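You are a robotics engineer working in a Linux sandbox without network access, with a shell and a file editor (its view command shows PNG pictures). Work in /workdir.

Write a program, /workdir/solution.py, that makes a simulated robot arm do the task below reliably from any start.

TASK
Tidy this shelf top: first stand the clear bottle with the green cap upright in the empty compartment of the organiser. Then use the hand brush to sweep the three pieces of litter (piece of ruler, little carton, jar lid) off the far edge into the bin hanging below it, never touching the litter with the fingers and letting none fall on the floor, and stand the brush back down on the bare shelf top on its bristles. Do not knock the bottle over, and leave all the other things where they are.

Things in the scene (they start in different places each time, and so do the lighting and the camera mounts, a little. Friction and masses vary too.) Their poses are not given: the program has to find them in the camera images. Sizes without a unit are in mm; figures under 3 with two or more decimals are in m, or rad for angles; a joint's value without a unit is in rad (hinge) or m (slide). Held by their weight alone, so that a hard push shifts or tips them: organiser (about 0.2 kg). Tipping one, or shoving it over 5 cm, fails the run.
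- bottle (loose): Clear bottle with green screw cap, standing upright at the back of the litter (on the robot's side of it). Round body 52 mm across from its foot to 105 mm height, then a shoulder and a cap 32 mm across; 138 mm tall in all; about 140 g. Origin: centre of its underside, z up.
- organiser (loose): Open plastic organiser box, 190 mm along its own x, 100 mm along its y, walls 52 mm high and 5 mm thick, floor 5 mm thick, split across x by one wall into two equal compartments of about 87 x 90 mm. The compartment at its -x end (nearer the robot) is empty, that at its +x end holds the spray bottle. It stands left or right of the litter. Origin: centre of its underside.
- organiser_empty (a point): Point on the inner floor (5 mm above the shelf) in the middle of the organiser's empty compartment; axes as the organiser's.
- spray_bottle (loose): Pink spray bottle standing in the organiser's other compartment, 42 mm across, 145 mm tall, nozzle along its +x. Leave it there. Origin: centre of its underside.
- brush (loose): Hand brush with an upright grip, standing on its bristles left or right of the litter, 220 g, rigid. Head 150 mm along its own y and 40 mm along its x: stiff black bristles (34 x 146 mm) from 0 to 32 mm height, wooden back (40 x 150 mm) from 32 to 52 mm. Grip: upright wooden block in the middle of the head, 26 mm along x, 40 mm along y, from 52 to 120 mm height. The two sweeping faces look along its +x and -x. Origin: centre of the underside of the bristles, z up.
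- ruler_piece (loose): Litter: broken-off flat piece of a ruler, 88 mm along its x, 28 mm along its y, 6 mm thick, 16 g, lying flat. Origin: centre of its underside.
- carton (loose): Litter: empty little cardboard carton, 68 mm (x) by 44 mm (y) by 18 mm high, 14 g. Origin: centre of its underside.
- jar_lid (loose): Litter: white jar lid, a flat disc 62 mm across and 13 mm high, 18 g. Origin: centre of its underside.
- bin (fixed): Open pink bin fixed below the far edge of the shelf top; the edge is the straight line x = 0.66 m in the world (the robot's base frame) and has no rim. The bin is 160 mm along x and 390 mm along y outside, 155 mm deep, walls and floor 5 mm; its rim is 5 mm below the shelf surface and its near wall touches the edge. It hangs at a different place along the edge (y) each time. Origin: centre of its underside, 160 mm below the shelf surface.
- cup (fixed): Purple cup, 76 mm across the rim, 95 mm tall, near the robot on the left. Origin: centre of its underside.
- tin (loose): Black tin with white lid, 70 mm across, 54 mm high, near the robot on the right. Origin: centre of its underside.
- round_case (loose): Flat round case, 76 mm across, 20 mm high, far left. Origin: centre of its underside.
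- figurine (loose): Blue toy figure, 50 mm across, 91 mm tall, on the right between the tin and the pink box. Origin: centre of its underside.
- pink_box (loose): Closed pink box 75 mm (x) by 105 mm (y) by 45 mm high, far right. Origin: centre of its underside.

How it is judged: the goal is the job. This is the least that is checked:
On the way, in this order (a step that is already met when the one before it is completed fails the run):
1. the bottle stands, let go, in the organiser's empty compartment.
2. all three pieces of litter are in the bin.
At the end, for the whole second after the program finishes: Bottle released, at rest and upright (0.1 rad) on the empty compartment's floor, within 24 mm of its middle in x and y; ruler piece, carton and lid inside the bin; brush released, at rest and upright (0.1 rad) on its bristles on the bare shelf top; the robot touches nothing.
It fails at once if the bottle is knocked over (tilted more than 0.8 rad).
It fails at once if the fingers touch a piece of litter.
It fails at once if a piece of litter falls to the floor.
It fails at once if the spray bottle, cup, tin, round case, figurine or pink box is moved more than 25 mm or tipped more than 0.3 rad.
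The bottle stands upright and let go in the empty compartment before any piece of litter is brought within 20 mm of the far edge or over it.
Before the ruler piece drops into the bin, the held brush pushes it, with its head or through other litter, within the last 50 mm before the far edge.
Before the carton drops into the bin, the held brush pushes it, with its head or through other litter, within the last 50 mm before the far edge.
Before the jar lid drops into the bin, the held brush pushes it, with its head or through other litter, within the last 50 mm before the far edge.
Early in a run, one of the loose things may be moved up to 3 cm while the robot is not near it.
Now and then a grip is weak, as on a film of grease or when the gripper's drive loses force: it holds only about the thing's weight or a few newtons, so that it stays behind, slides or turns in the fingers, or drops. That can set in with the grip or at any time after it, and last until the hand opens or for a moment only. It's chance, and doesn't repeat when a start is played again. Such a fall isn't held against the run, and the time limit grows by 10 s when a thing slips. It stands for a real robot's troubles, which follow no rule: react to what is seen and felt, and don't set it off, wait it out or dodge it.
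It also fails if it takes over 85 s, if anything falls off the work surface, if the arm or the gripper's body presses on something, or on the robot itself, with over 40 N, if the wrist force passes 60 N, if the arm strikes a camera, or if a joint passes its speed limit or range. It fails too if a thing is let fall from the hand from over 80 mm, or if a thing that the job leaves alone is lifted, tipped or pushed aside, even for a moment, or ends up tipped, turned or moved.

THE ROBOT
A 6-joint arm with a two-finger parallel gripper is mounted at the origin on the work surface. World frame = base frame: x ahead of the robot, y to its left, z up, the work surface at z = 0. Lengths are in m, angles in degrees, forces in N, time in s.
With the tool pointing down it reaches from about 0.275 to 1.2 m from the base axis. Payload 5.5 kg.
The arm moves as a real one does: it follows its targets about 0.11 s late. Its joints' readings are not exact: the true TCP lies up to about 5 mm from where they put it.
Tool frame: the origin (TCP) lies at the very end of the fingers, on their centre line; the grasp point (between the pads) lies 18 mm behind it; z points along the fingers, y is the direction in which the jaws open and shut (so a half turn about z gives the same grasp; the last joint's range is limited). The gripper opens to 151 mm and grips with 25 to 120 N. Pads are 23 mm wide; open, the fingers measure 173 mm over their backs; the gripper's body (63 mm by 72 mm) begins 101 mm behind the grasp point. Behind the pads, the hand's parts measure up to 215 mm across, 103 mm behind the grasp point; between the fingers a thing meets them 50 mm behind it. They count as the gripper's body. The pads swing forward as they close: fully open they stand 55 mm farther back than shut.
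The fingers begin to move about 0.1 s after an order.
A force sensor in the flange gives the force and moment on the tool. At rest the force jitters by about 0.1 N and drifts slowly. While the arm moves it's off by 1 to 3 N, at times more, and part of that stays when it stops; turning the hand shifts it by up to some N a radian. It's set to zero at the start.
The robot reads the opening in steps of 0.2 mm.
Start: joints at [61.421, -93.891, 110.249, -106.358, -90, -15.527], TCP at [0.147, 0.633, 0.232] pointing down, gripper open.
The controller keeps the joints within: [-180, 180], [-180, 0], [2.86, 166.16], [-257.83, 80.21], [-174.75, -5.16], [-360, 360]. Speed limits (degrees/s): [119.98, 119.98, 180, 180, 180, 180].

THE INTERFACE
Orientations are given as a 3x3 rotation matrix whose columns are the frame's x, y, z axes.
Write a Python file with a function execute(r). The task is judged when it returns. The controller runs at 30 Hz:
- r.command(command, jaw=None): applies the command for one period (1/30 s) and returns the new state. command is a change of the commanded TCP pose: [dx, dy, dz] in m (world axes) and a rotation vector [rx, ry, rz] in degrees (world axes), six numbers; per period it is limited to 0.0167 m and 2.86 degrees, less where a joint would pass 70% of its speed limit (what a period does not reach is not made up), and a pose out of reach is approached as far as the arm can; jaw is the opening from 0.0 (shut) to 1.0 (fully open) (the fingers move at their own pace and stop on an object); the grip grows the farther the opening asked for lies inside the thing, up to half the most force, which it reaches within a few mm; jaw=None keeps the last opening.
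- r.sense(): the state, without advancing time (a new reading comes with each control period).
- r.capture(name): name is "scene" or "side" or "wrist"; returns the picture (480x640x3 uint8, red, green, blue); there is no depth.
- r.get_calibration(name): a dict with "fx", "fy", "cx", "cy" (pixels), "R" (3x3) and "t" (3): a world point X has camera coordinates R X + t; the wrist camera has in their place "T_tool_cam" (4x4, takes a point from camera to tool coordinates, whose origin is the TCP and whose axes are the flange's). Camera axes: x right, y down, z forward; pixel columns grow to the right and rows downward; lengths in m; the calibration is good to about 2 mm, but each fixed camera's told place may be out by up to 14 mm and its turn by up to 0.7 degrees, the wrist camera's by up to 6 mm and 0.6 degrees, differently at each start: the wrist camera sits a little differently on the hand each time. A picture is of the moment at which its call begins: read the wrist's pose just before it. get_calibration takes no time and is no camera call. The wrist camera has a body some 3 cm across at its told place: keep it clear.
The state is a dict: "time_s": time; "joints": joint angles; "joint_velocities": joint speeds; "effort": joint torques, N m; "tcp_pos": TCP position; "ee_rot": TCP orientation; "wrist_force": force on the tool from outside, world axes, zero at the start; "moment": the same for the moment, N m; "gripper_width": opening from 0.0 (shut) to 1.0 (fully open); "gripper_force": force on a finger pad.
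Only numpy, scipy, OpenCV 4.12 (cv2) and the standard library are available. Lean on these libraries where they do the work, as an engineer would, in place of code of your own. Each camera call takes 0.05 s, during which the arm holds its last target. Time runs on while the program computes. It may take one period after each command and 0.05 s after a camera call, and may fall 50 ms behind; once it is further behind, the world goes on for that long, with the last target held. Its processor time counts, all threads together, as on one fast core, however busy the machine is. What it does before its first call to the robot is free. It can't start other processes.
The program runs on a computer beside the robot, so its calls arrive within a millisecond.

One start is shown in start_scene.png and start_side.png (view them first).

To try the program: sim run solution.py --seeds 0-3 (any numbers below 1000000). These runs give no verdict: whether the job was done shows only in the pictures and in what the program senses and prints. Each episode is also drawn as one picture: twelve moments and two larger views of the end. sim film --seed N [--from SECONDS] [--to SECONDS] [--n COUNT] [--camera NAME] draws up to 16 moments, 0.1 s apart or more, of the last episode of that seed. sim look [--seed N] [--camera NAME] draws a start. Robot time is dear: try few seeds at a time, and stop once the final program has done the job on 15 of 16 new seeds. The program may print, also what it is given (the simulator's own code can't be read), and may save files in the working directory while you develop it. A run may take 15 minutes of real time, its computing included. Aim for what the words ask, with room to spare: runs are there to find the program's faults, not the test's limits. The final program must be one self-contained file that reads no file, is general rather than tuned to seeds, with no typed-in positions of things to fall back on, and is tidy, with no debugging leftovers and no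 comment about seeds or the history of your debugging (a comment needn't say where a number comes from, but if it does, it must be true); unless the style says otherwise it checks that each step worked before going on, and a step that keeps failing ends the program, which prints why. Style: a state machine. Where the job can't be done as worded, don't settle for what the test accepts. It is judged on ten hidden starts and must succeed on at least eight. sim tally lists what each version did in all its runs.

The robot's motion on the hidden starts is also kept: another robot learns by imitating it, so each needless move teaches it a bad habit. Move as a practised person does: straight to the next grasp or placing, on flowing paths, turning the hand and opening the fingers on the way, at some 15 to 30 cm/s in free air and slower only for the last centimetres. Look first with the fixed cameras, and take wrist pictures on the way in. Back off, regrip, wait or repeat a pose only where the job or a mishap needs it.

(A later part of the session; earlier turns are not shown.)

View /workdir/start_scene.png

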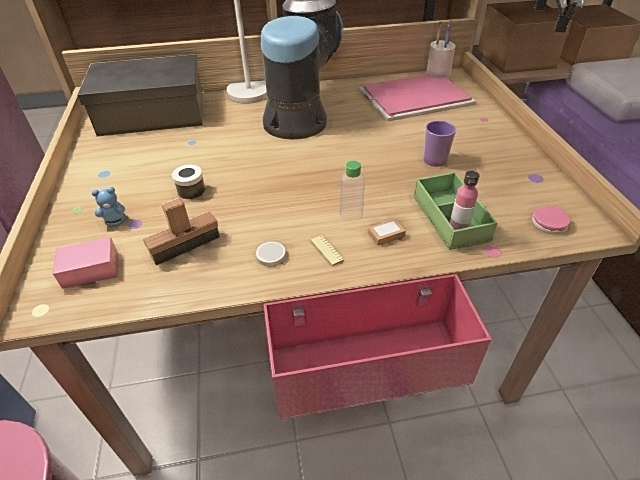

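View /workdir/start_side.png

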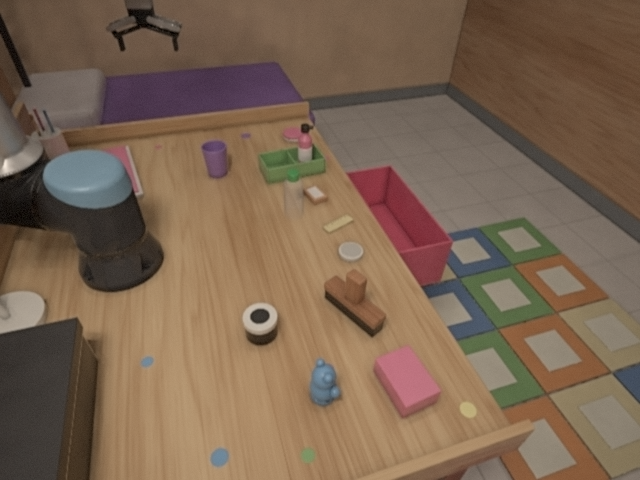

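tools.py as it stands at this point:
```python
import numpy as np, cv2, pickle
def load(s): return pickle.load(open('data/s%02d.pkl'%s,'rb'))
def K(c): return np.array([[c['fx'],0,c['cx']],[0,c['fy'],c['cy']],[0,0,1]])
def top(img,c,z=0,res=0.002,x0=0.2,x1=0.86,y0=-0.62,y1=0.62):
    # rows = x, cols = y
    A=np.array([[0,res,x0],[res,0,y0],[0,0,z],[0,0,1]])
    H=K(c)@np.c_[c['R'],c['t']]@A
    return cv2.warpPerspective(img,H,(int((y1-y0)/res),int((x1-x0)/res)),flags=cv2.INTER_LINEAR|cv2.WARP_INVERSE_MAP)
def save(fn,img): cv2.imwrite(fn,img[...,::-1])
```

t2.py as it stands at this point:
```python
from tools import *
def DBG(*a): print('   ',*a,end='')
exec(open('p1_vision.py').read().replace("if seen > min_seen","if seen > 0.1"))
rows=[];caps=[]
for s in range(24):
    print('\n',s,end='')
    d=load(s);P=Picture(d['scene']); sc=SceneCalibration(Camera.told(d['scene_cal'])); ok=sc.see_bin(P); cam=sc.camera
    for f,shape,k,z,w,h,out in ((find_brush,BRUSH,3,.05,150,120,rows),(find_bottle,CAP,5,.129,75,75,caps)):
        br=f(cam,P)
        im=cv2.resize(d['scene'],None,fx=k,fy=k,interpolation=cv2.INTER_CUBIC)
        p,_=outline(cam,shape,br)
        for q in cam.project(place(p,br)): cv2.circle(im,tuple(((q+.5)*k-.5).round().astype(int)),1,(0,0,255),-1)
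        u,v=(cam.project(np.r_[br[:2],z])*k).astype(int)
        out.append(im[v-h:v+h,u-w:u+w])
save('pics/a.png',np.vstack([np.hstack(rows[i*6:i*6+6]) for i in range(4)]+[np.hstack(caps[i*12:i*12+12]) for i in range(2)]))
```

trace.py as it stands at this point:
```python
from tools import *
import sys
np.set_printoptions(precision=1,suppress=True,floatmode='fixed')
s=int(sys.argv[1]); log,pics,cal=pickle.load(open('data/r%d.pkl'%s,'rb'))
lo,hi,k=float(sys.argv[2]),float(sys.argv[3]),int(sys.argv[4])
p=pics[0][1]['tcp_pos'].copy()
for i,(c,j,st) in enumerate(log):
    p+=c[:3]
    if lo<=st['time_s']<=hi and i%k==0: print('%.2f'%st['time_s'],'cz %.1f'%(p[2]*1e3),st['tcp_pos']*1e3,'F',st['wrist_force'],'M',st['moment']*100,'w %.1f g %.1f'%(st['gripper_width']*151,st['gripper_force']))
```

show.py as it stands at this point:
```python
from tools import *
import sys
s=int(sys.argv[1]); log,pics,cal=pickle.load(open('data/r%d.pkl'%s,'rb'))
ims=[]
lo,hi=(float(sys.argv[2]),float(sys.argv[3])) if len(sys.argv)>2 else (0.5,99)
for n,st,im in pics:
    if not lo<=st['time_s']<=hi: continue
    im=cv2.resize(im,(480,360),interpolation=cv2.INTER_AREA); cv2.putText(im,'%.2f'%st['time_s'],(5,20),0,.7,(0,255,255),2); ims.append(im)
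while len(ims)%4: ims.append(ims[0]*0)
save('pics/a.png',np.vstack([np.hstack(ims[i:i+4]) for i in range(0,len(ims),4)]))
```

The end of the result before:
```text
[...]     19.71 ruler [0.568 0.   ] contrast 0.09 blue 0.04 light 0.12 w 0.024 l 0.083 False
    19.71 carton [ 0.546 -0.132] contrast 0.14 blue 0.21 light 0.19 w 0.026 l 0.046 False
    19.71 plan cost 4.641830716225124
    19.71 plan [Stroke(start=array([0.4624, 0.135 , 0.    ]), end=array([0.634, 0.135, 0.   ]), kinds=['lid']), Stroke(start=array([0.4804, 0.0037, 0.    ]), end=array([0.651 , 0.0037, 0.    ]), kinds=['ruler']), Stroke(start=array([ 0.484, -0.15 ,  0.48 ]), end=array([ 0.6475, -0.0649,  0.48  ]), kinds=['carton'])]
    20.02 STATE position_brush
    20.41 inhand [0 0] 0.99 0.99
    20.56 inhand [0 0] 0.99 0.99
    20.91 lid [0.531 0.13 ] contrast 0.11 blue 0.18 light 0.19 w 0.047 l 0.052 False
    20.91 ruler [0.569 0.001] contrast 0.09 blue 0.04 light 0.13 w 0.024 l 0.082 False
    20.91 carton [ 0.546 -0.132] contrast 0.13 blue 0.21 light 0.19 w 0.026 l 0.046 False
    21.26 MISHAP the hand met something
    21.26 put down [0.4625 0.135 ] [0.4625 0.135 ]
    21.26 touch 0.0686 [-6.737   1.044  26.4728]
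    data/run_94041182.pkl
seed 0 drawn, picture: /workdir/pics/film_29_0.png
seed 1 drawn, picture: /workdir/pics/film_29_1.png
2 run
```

```bash
cd /workdir; python3 trace.py 0 11.3 11.8 1; python3 trace.py 0 12.7 13.5 1;  python3 trace.py 0 6.2 7.5 1; python3 trace.py 1 6.3 7.0 1
```

```text
11.31 cz 68.1 [484.1 300.2  72.6] F [-4.4 -0.6 -1.1] M [-2.4 15.7  1.0] w 60.0 g 0.0
11.34 cz 68.0 [484.0 300.1  70.5] F [-4.6  0.1 -1.5] M [-0.7 16.6 -0.2] w 60.0 g 0.0
11.38 cz 68.0 [483.9 300.1  69.2] F [-4.3 -0.5 -0.9] M [-2.3 15.9 -0.6] w 56.2 g 0.0
11.46 cz 68.0 [484.1 300.2  68.0] F [-3.8 -0.2 -0.2] M [-1.0 13.9  1.3] w 42.9 g 0.0
11.49 cz 68.0 [484.2 300.2  68.0] F [-4.3  0.0 -0.2] M [-2.1 13.2 -0.3] w 37.6 g 0.0
11.53 cz 68.0 [484.3 300.2  68.0] F [-4.2 -0.1 -0.0] M [-2.4 12.6  0.5] w 32.3 g 0.0
11.56 cz 68.0 [484.3 300.2  68.0] F [-4.4 -0.1  0.6] M [  5.8 -16.5   2.5] w 27.0 g 0.9
11.59 cz 68.0 [484.7 300.3  68.3] F [-0.3  1.6  2.0] M [  36.2 -105.0    0.6] w 24.3 g 60.4
11.62 cz 68.0 [484.8 300.4  68.4] F [-3.7  0.1  4.4] M [  0.8 -16.1  -0.6] w 24.3 g 61.2
11.66 cz 68.0 [484.8 300.4  68.4] F [-3.7  0.1  3.9] M [ 5.5 -2.2  0.3] w 24.3 g 61.2
11.69 cz 68.0 [484.8 300.4  68.3] F [-3.9  0.2  4.0] M [ 4.2 -1.2  0.1] w 24.3 g 61.2
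11.78 cz 68.1 [484.8 300.4  68.4] F [-3.6  0.2  3.9] M [ 4.5 -2.7  0.6] w 24.3 g 61.2
12.71 cz 97.8 [491.1 178.5  98.2] F [-0.5 -1.4 -1.5] M [-15.1  -1.1  -1.6] w 24.3 g 60.5
12.74 cz 96.6 [491.5 172.5  98.1] F [-0.1 -1.8 -1.0] M [-35.1  -0.9  -0.9] w 24.3 g 60.5
12.78 cz 94.4 [491.9 167.5  97.8] F [ 0.3 -1.5 -1.9] M [-42.0  -1.5  -2.4] w 24.3 g 60.5
12.81 cz 91.4 [492.1 163.6  97.1] F [ 0.1 -1.4 -0.7] M [-43.4  -1.4  -1.4] w 24.3 g 60.5
12.84 cz 87.8 [492.4 160.8  95.7] F [-0.1 -1.5 -0.3] M [-35.9  -3.7  -1.0] w 24.3 g 60.5
12.88 cz 84.1 [492.5 159.1  93.6] F [ 0.3 -1.2 -0.6] M [-30.3  -4.5  -1.4] w 24.3 g 60.5
12.91 cz 77.9 [492.6 158.0  90.8] F [ 0.5 -1.1 -1.3] M [-20.5   1.0  -0.8] w 24.3 g 60.5
12.99 cz 73.2 [492.4 157.2  82.0] F [ 0.1 -1.0 -3.9] M [-7.4  6.8  0.7] w 24.3 g 60.5
13.03 cz 71.4 [492.1 157.1  79.2] F [ 0.5 -0.9 -1.3] M [-3.0  3.5 -0.3] w 24.3 g 60.4
13.06 cz 70.2 [492.2 157.1  76.5] F [ 0.9  0.0 -1.9] M [-3.4 -7.7 -0.9] w 24.3 g 60.5
13.09 cz 69.5 [492.1 157.0  74.0] F [ 0.8  0.2 -3.0] M [-3.2 -3.0 -0.2] w 24.3 g 60.5
13.12 cz 68.9 [492.0 157.0  72.1] F [ 0.2 -0.2 -2.4] M [-3.1  2.2  0.8] w 24.3 g 60.5
13.16 cz 68.3 [492.0 157.1  70.7] F [ 0.7 -0.1 -2.4] M [-2.7 -0.1 -0.4] w 24.3 g 60.5
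13.19 cz 67.7 [492.0 157.1  69.7] F [ 0.6  0.1 -2.1] M [-1.8 -1.3  0.1] w 24.3 g 60.5
13.22 cz 67.1 [492.0 157.1  68.9] F [ 0.4 -0.4 -2.0] M [-4.0 -2.1 -0.7] w 24.3 g 60.5
13.26 cz 66.5 [492.1 157.0  68.2] F [-7.2 -2.0 22.3] M [-54.7 275.2   1.0] w 24.3 g 64.2
13.29 cz 68.6 [492.7 157.0  68.2] F [-2.9 -0.5 19.9] M [ -2.8 155.6   1.3] w 24.3 g 63.3
13.32 cz 68.6 [493.1 157.0  68.3] F [-1.7 -0.4 10.9] M [ 10.0 102.2   1.4] w 24.3 g 62.4
13.36 cz 68.6 [492.9 157.1  68.4] F [ 1.0 -0.2 -0.8] M [ -4.0 -14.6   0.0] w 24.3 g 60.5
13.39 cz 68.6 [492.5 157.1  68.4] F [ 0.6 -0.1 -1.4] M [ 1.6 -1.4 -1.6] w 24.3 g 60.5
13.43 cz 68.6 [492.2 157.1  68.4] F [ 0.2  0.2 -1.4] M [ 0.2 -0.2 -0.0] w 24.3 g 60.4
13.46 cz 68.6 [492.1 157.1  68.5] F [ 0.1  0.2 -1.6] M [-1.6 -0.3 -1.4] w 24.3 g 60.4
13.49 cz 68.6 [492.0 157.1  68.5] F [-0.0  0.2 -1.8] M [-1.6  1.1 -0.1] w 24.3 g 60.4
6.21 cz 138.7 [ 475.7 -296.3  146.7] F [ 6.8 -9.4  0.7] M [-56.2 -25.0  -8.8] w 49.1 g 63.1
6.24 cz 134.4 [ 476.0 -298.3  144.7] F [ 6.6 -8.8  0.7] M [-51.3 -24.4  -7.1] w 49.1 g 63.1
6.28 cz 130.1 [ 476.1 -299.5  141.9] F [ 6.6 -8.5  0.6] M [-46.0 -25.4  -8.3] w 49.1 g 63.1
6.31 cz 125.7 [ 476.2 -300.2  138.4] F [ 6.7 -9.1 -0.1] M [-47.5 -32.4  -8.3] w 49.1 g 62.5
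6.34 cz 121.4 [ 476.1 -300.5  134.4] F [ 6.9 -8.2 -0.2] M [-35.2 -24.0  -7.9] w 49.1 g 62.3
6.38 cz 117.1 [ 476.0 -300.5  130.1] F [ 7.5 -7.8 -1.0] M [-29.2 -21.3  -7.7] w 49.1 g 62.3
6.41 cz 109.5 [ 476.0 -300.6  125.9] F [ 6.7 -7.6 -0.3] M [-25.1 -17.5  -8.1] w 50.0 g 38.2
6.49 cz 101.9 [ 475.9 -300.5  114.5] F [ 6.0 -7.3 -4.2] M [-21.0 -13.9  -7.6] w 50.2 g 31.7
6.53 cz 101.9 [ 475.8 -300.4  110.9] F [ 6.7 -8.4  0.3] M [-27.1 -23.6  -7.9] w 50.2 g 31.2
6.56 cz 101.5 [ 476.0 -300.5  107.4] F [ 6.2 -9.0 -2.6] M [-35.7 -28.0  -8.3] w 50.2 g 31.2
6.59 cz 100.6 [ 475.8 -300.3  104.6] F [ 6.8 -7.7 -3.1] M [-25.8 -19.3  -9.2] w 50.2 g 31.2
6.62 cz 99.2 [ 475.7 -300.2  102.7] F [ 6.6 -7.4 -1.7] M [-24.6 -18.3  -8.2] w 50.2 g 31.1
6.66 cz 97.2 [ 475.7 -300.3  101.4] F [ 7.7 -7.3 -0.9] M [-26.0 -21.3  -8.2] w 50.2 g 31.1
6.69 cz 94.9 [ 475.8 -300.4  100.2] F [ 7.9 -7.5 -0.2] M [-28.1 -23.8  -7.1] w 50.2 g 31.1
6.72 cz 92.6 [ 476.0 -300.5   98.7] F [ 7.6 -7.7  0.0] M [-30.1 -24.4  -7.5] w 50.2 g 31.1
6.76 cz 90.4 [ 476.0 -300.6   96.9] F [ 6.9 -7.8 -0.2] M [-30.3 -21.7  -7.9] w 50.2 g 31.1
6.79 cz 88.6 [ 476.0 -300.6   94.8] F [ 7.0 -7.9 -0.8] M [-31.5 -21.5  -8.2] w 50.2 g 31.1
6.83 cz 87.1 [ 476.0 -300.6   92.7] F [ 7.7 -7.8 -1.0] M [-28.1 -22.2  -8.3] w 50.2 g 31.1
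6.86 cz 85.9 [ 476.0 -300.5   90.7] F [ 7.3 -7.7 -0.8] M [-29.5 -22.0  -7.6] w 50.2 g 31.1
6.89 cz 85.1 [ 475.9 -300.5   88.9] F [ 7.2 -7.8 -0.4] M [-28.2 -22.0  -8.4] w 50.2 g 31.1
6.92 cz 84.5 [ 475.9 -300.4   87.4] F [ 6.7 -7.3 -0.9] M [-29.0 -22.0  -8.1] w 50.2 g 31.1
6.96 cz 83.9 [ 475.9 -300.4   86.2] F [ 6.8 -7.8 -1.1] M [-28.0 -20.2  -8.0] w 50.2 g 31.1
6.99 cz 83.3 [ 475.9 -300.4   85.3] F [ 7.2 -7.6 -1.0] M [-28.0 -20.6  -8.4] w 50.2 g 31.1
7.03 cz 82.7 [ 475.9 -300.4   84.5] F [ 7.2 -7.9 -1.2] M [-29.6 -21.1  -9.1] w 50.2 g 31.1
7.06 cz 82.1 [ 475.9 -300.4   83.9] F [ 7.0 -7.7 -0.8] M [-30.0 -21.0  -8.4] w 50.2 g 31.1
7.09 cz 81.5 [ 476.0 -300.5   83.3] F [ 7.1 -6.7  3.4] M [ -6.3 -33.4  -6.9] w 50.2 g 30.5
7.12 cz 80.9 [ 476.1 -300.6   82.8] F [ 6.9 -6.8  3.9] M [  0.6 -23.4  -8.1] w 50.2 g 30.9
7.16 cz 80.3 [ 476.1 -300.7   82.3] F [ 7.2 -6.4  4.1] M [  2.1 -19.8  -7.9] w 50.2 g 31.4
7.19 cz 82.7 [ 476.2 -300.7   81.8] F [ 7.3 -6.7  3.6] M [ -2.6 -22.1  -7.7] w 50.2 g 31.4
7.22 cz 82.7 [ 476.1 -300.6   81.5] F [ 7.4 -7.1  0.9] M [-29.0 -33.2  -7.7] w 50.2 g 31.2
7.26 cz 82.7 [ 475.9 -300.5   81.7] F [ 7.0 -7.3 -1.4] M [-25.9 -20.6  -8.1] w 50.2 g 30.9
7.29 cz 82.7 [ 475.9 -300.5   82.1] F [ 7.0 -7.5 -1.0] M [-29.2 -21.7  -8.2] w 50.2 g 30.9
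7.33 cz 82.7 [ 476.0 -300.5   82.3] F [ 7.5 -7.7 -0.8] M [-30.9 -22.1  -9.5] w 50.2 g 30.9
7.36 cz 82.7 [ 476.0 -300.6   82.5] F [ 7.3 -7.9 -0.9] M [-30.1 -23.3  -8.3] w 50.2 g 30.9
7.39 cz 82.7 [ 476.0 -300.5   82.6] F [ 7.1 -7.7  0.3] M [-28.9 -22.7  -8.6] w 54.0 g 0.0
7.42 cz 82.7 [ 476.0 -300.6   82.7] F [ 7.1 -7.7 -0.0] M [-29.4 -22.1  -6.8] w 59.3 g 0.0
7.46 cz 82.7 [ 476.0 -300.6   82.7] F [ 7.1 -7.7  0.2] M [-30.4 -22.2  -8.0] w 64.6 g 0.0
7.49 cz 82.7 [ 476.0 -300.6   82.7] F [ 7.3 -7.7  0.1] M [-29.4 -21.5  -9.6] w 69.9 g 0.0
6.31 cz 116.0 [ 454.6 -306.4  129.0] F [-6.2 -0.6 -1.7] M [-5.7  6.3 -1.1] w 49.3 g 62.6
6.34 cz 108.4 [ 454.6 -306.4  124.7] F [-7.4 -0.3 -1.9] M [-1.1 10.0 -1.2] w 49.3 g 62.6
6.42 cz 100.8 [ 454.5 -306.3  113.4] F [-6.0  0.8 -4.0] M [ 6.4 15.4 -0.8] w 49.3 g 62.7
6.46 cz 96.5 [ 454.4 -306.2  109.7] F [-6.5 -0.1 -0.4] M [ 4.4  9.7 -1.3] w 49.3 g 62.6
6.49 cz 92.6 [ 454.6 -306.4  105.7] F [-5.9 -1.1 -1.3] M [-10.1  -1.6  -1.9] w 49.3 g 62.6
6.53 cz 89.6 [ 454.6 -306.4  101.3] F [-6.0 -0.8 -1.6] M [-7.3  2.0 -1.2] w 49.3 g 62.6
6.56 cz 87.2 [ 454.6 -306.4   97.1] F [-6.5  0.3 -2.2] M [-3.5  4.2 -1.0] w 49.3 g 62.7
6.59 cz 85.8 [ 454.5 -306.3   93.5] F [-6.6 -0.5 -2.8] M [-4.5  5.5 -2.7] w 49.3 g 62.7
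6.62 cz 85.0 [ 454.4 -306.2   90.4] F [-6.1 -0.2 -2.9] M [-1.3  6.9 -2.1] w 49.3 g 62.7
6.66 cz 84.4 [ 454.3 -306.1   88.0] F [-6.8 -0.5 -2.9] M [-3.1  5.8 -1.0] w 49.3 g 62.7
6.69 cz 83.8 [ 454.3 -306.1   86.3] F [-6.9 -0.7 -1.9] M [-3.0  6.9 -1.8] w 49.3 g 62.7
6.72 cz 83.2 [ 454.3 -306.1   85.2] F [-6.5 -0.8 -1.8] M [-3.2  6.3 -1.7] w 49.3 g 62.6
6.76 cz 82.6 [ 454.4 -306.1   84.3] F [-6.4 -0.5 -1.6] M [-2.7  5.8 -1.7] w 49.3 g 62.6
6.79 cz 82.0 [ 454.4 -306.2   83.6] F [-7.8  2.2 10.3] M [91.7  9.9 -0.9] w 49.3 g 64.3
6.83 cz 84.0 [ 454.8 -306.5   83.4] F [-8.7  3.3 18.7] M [138.6  94.2   0.4] w 49.3 g 64.6
6.86 cz 84.0 [ 455.0 -306.8   83.5] F [-6.9  1.4  8.4] M [58.7 36.8 -0.2] w 49.3 g 63.7
6.89 cz 84.0 [ 454.9 -306.7   83.7] F [-6.4 -0.8 -0.6] M [-19.7   4.9   0.1] w 49.3 g 62.8
6.92 cz 84.0 [ 454.7 -306.5   83.7] F [-6.7  0.2 -0.3] M [ 2.2 10.0 -1.1] w 53.1 g 0.0
6.96 cz 84.0 [ 454.7 -306.5   83.8] F [-6.5  0.1  0.4] M [-1.1  5.0 -1.4] w 58.2 g 0.0
6.99 cz 84.0 [ 454.7 -306.5   83.9] F [-6.2 -0.1  0.3] M [-3.3  6.3 -1.6] w 63.5 g 0.0
```

```bash
cd /workdir; cat > t4.py <<'E'
from tools import *
import sys,re
def DBG(*a): pass
exec(open('p1_vision.py').read())
np.set_printoptions(precision=4,suppress=True)
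ims=[]
for s in map(int,sys.argv[1:]):
    log,pics,cal=pickle.load(open('data/r%d.pkl'%s,'rb'))
    w=calibrate_wrist(Camera.told(cal['wrist']),Picture(pics[0][2]))
    sc=SceneCalibration(Camera.told(cal['scene'])); P=Picture(pics[1][2]); sc.see_bin(P)
    t=open('data/r%d.log'%s).read()
    o=np.array(re.findall(r'refresh organiser \[(.*?)\]',t)[1].split(),float)
    b=np.array(re.findall(r'refresh bottle \[(.*?)\]',t)[0].split(),float)
    sc.add_mark(find_bottle(sc.camera,P),b,CAP_Z); print('bottle',b,find_bottle(sc.camera,P))
    for n,st,im in pics:
        if n=='wrist' and (5.5<st['time_s']<6.6 or 11.5<st['time_s']<12.2 and len(ims)%3==2):
            c=w.carried(st['tcp_pos'],st['ee_rot']); im=im.copy()
            PP=Picture(im)
            print(s,st['time_s'],o,fit_outline(c,[Layer(PP.mix(-1,1,0),ORGANISER)],o,(16,8,5)))
            q=place(ORGANISER[0],o); q=q[q[:,2]>.01][[0,1,3,2]]
            cv2.polylines(im,[c.project(q).round().astype(np.int32)],True,(255,0,0))
            cv2.polylines(im,[c.project(np.array([[.66,st['tcp_pos'][1]+d,0] for d in (-.2,.2)])).round().astype(np.int32)],True,(0,0,255))
            ims.append(im)
save('pics/a.png',np.vstack([np.hstack(ims[i:i+3]) for i in range(0,len(ims)-2,3)]))
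E
python3 t4.py 0 1
```

View /workdir/pics/a.png

```text
bottle [0.4462 0.0065 0.    ] [0.4489 0.0063 0.    ]
0 5.9583 [ 0.5221 -0.2973  0.0716] (array([ 0.5185, -0.2984,  0.0565]), 0.6764705882352942)
0 6.4083 [ 0.5221 -0.2973  0.0716] (array([ 0.518 , -0.2979,  0.0567]), 0.6078431372549019)
0 11.6917 [ 0.5221 -0.2973  0.0716] (array([ 0.5221, -0.2973,  0.0716]), 0.0)
bottle [ 0.424  -0.0307  0.    ] [ 0.4277 -0.0308  0.    ]
1 5.8917 [ 0.5    -0.2974  0.1973] (array([ 0.4951, -0.2994,  0.1928]), 0.6633663366336634)
1 6.3417 [ 0.5    -0.2974  0.1973] (array([ 0.4954, -0.2988,  0.191 ]), 0.5686274509803921)
1 11.8417 [ 0.5    -0.2974  0.1973] (array([ 0.5   , -0.2974,  0.1973]), 0.0)
```

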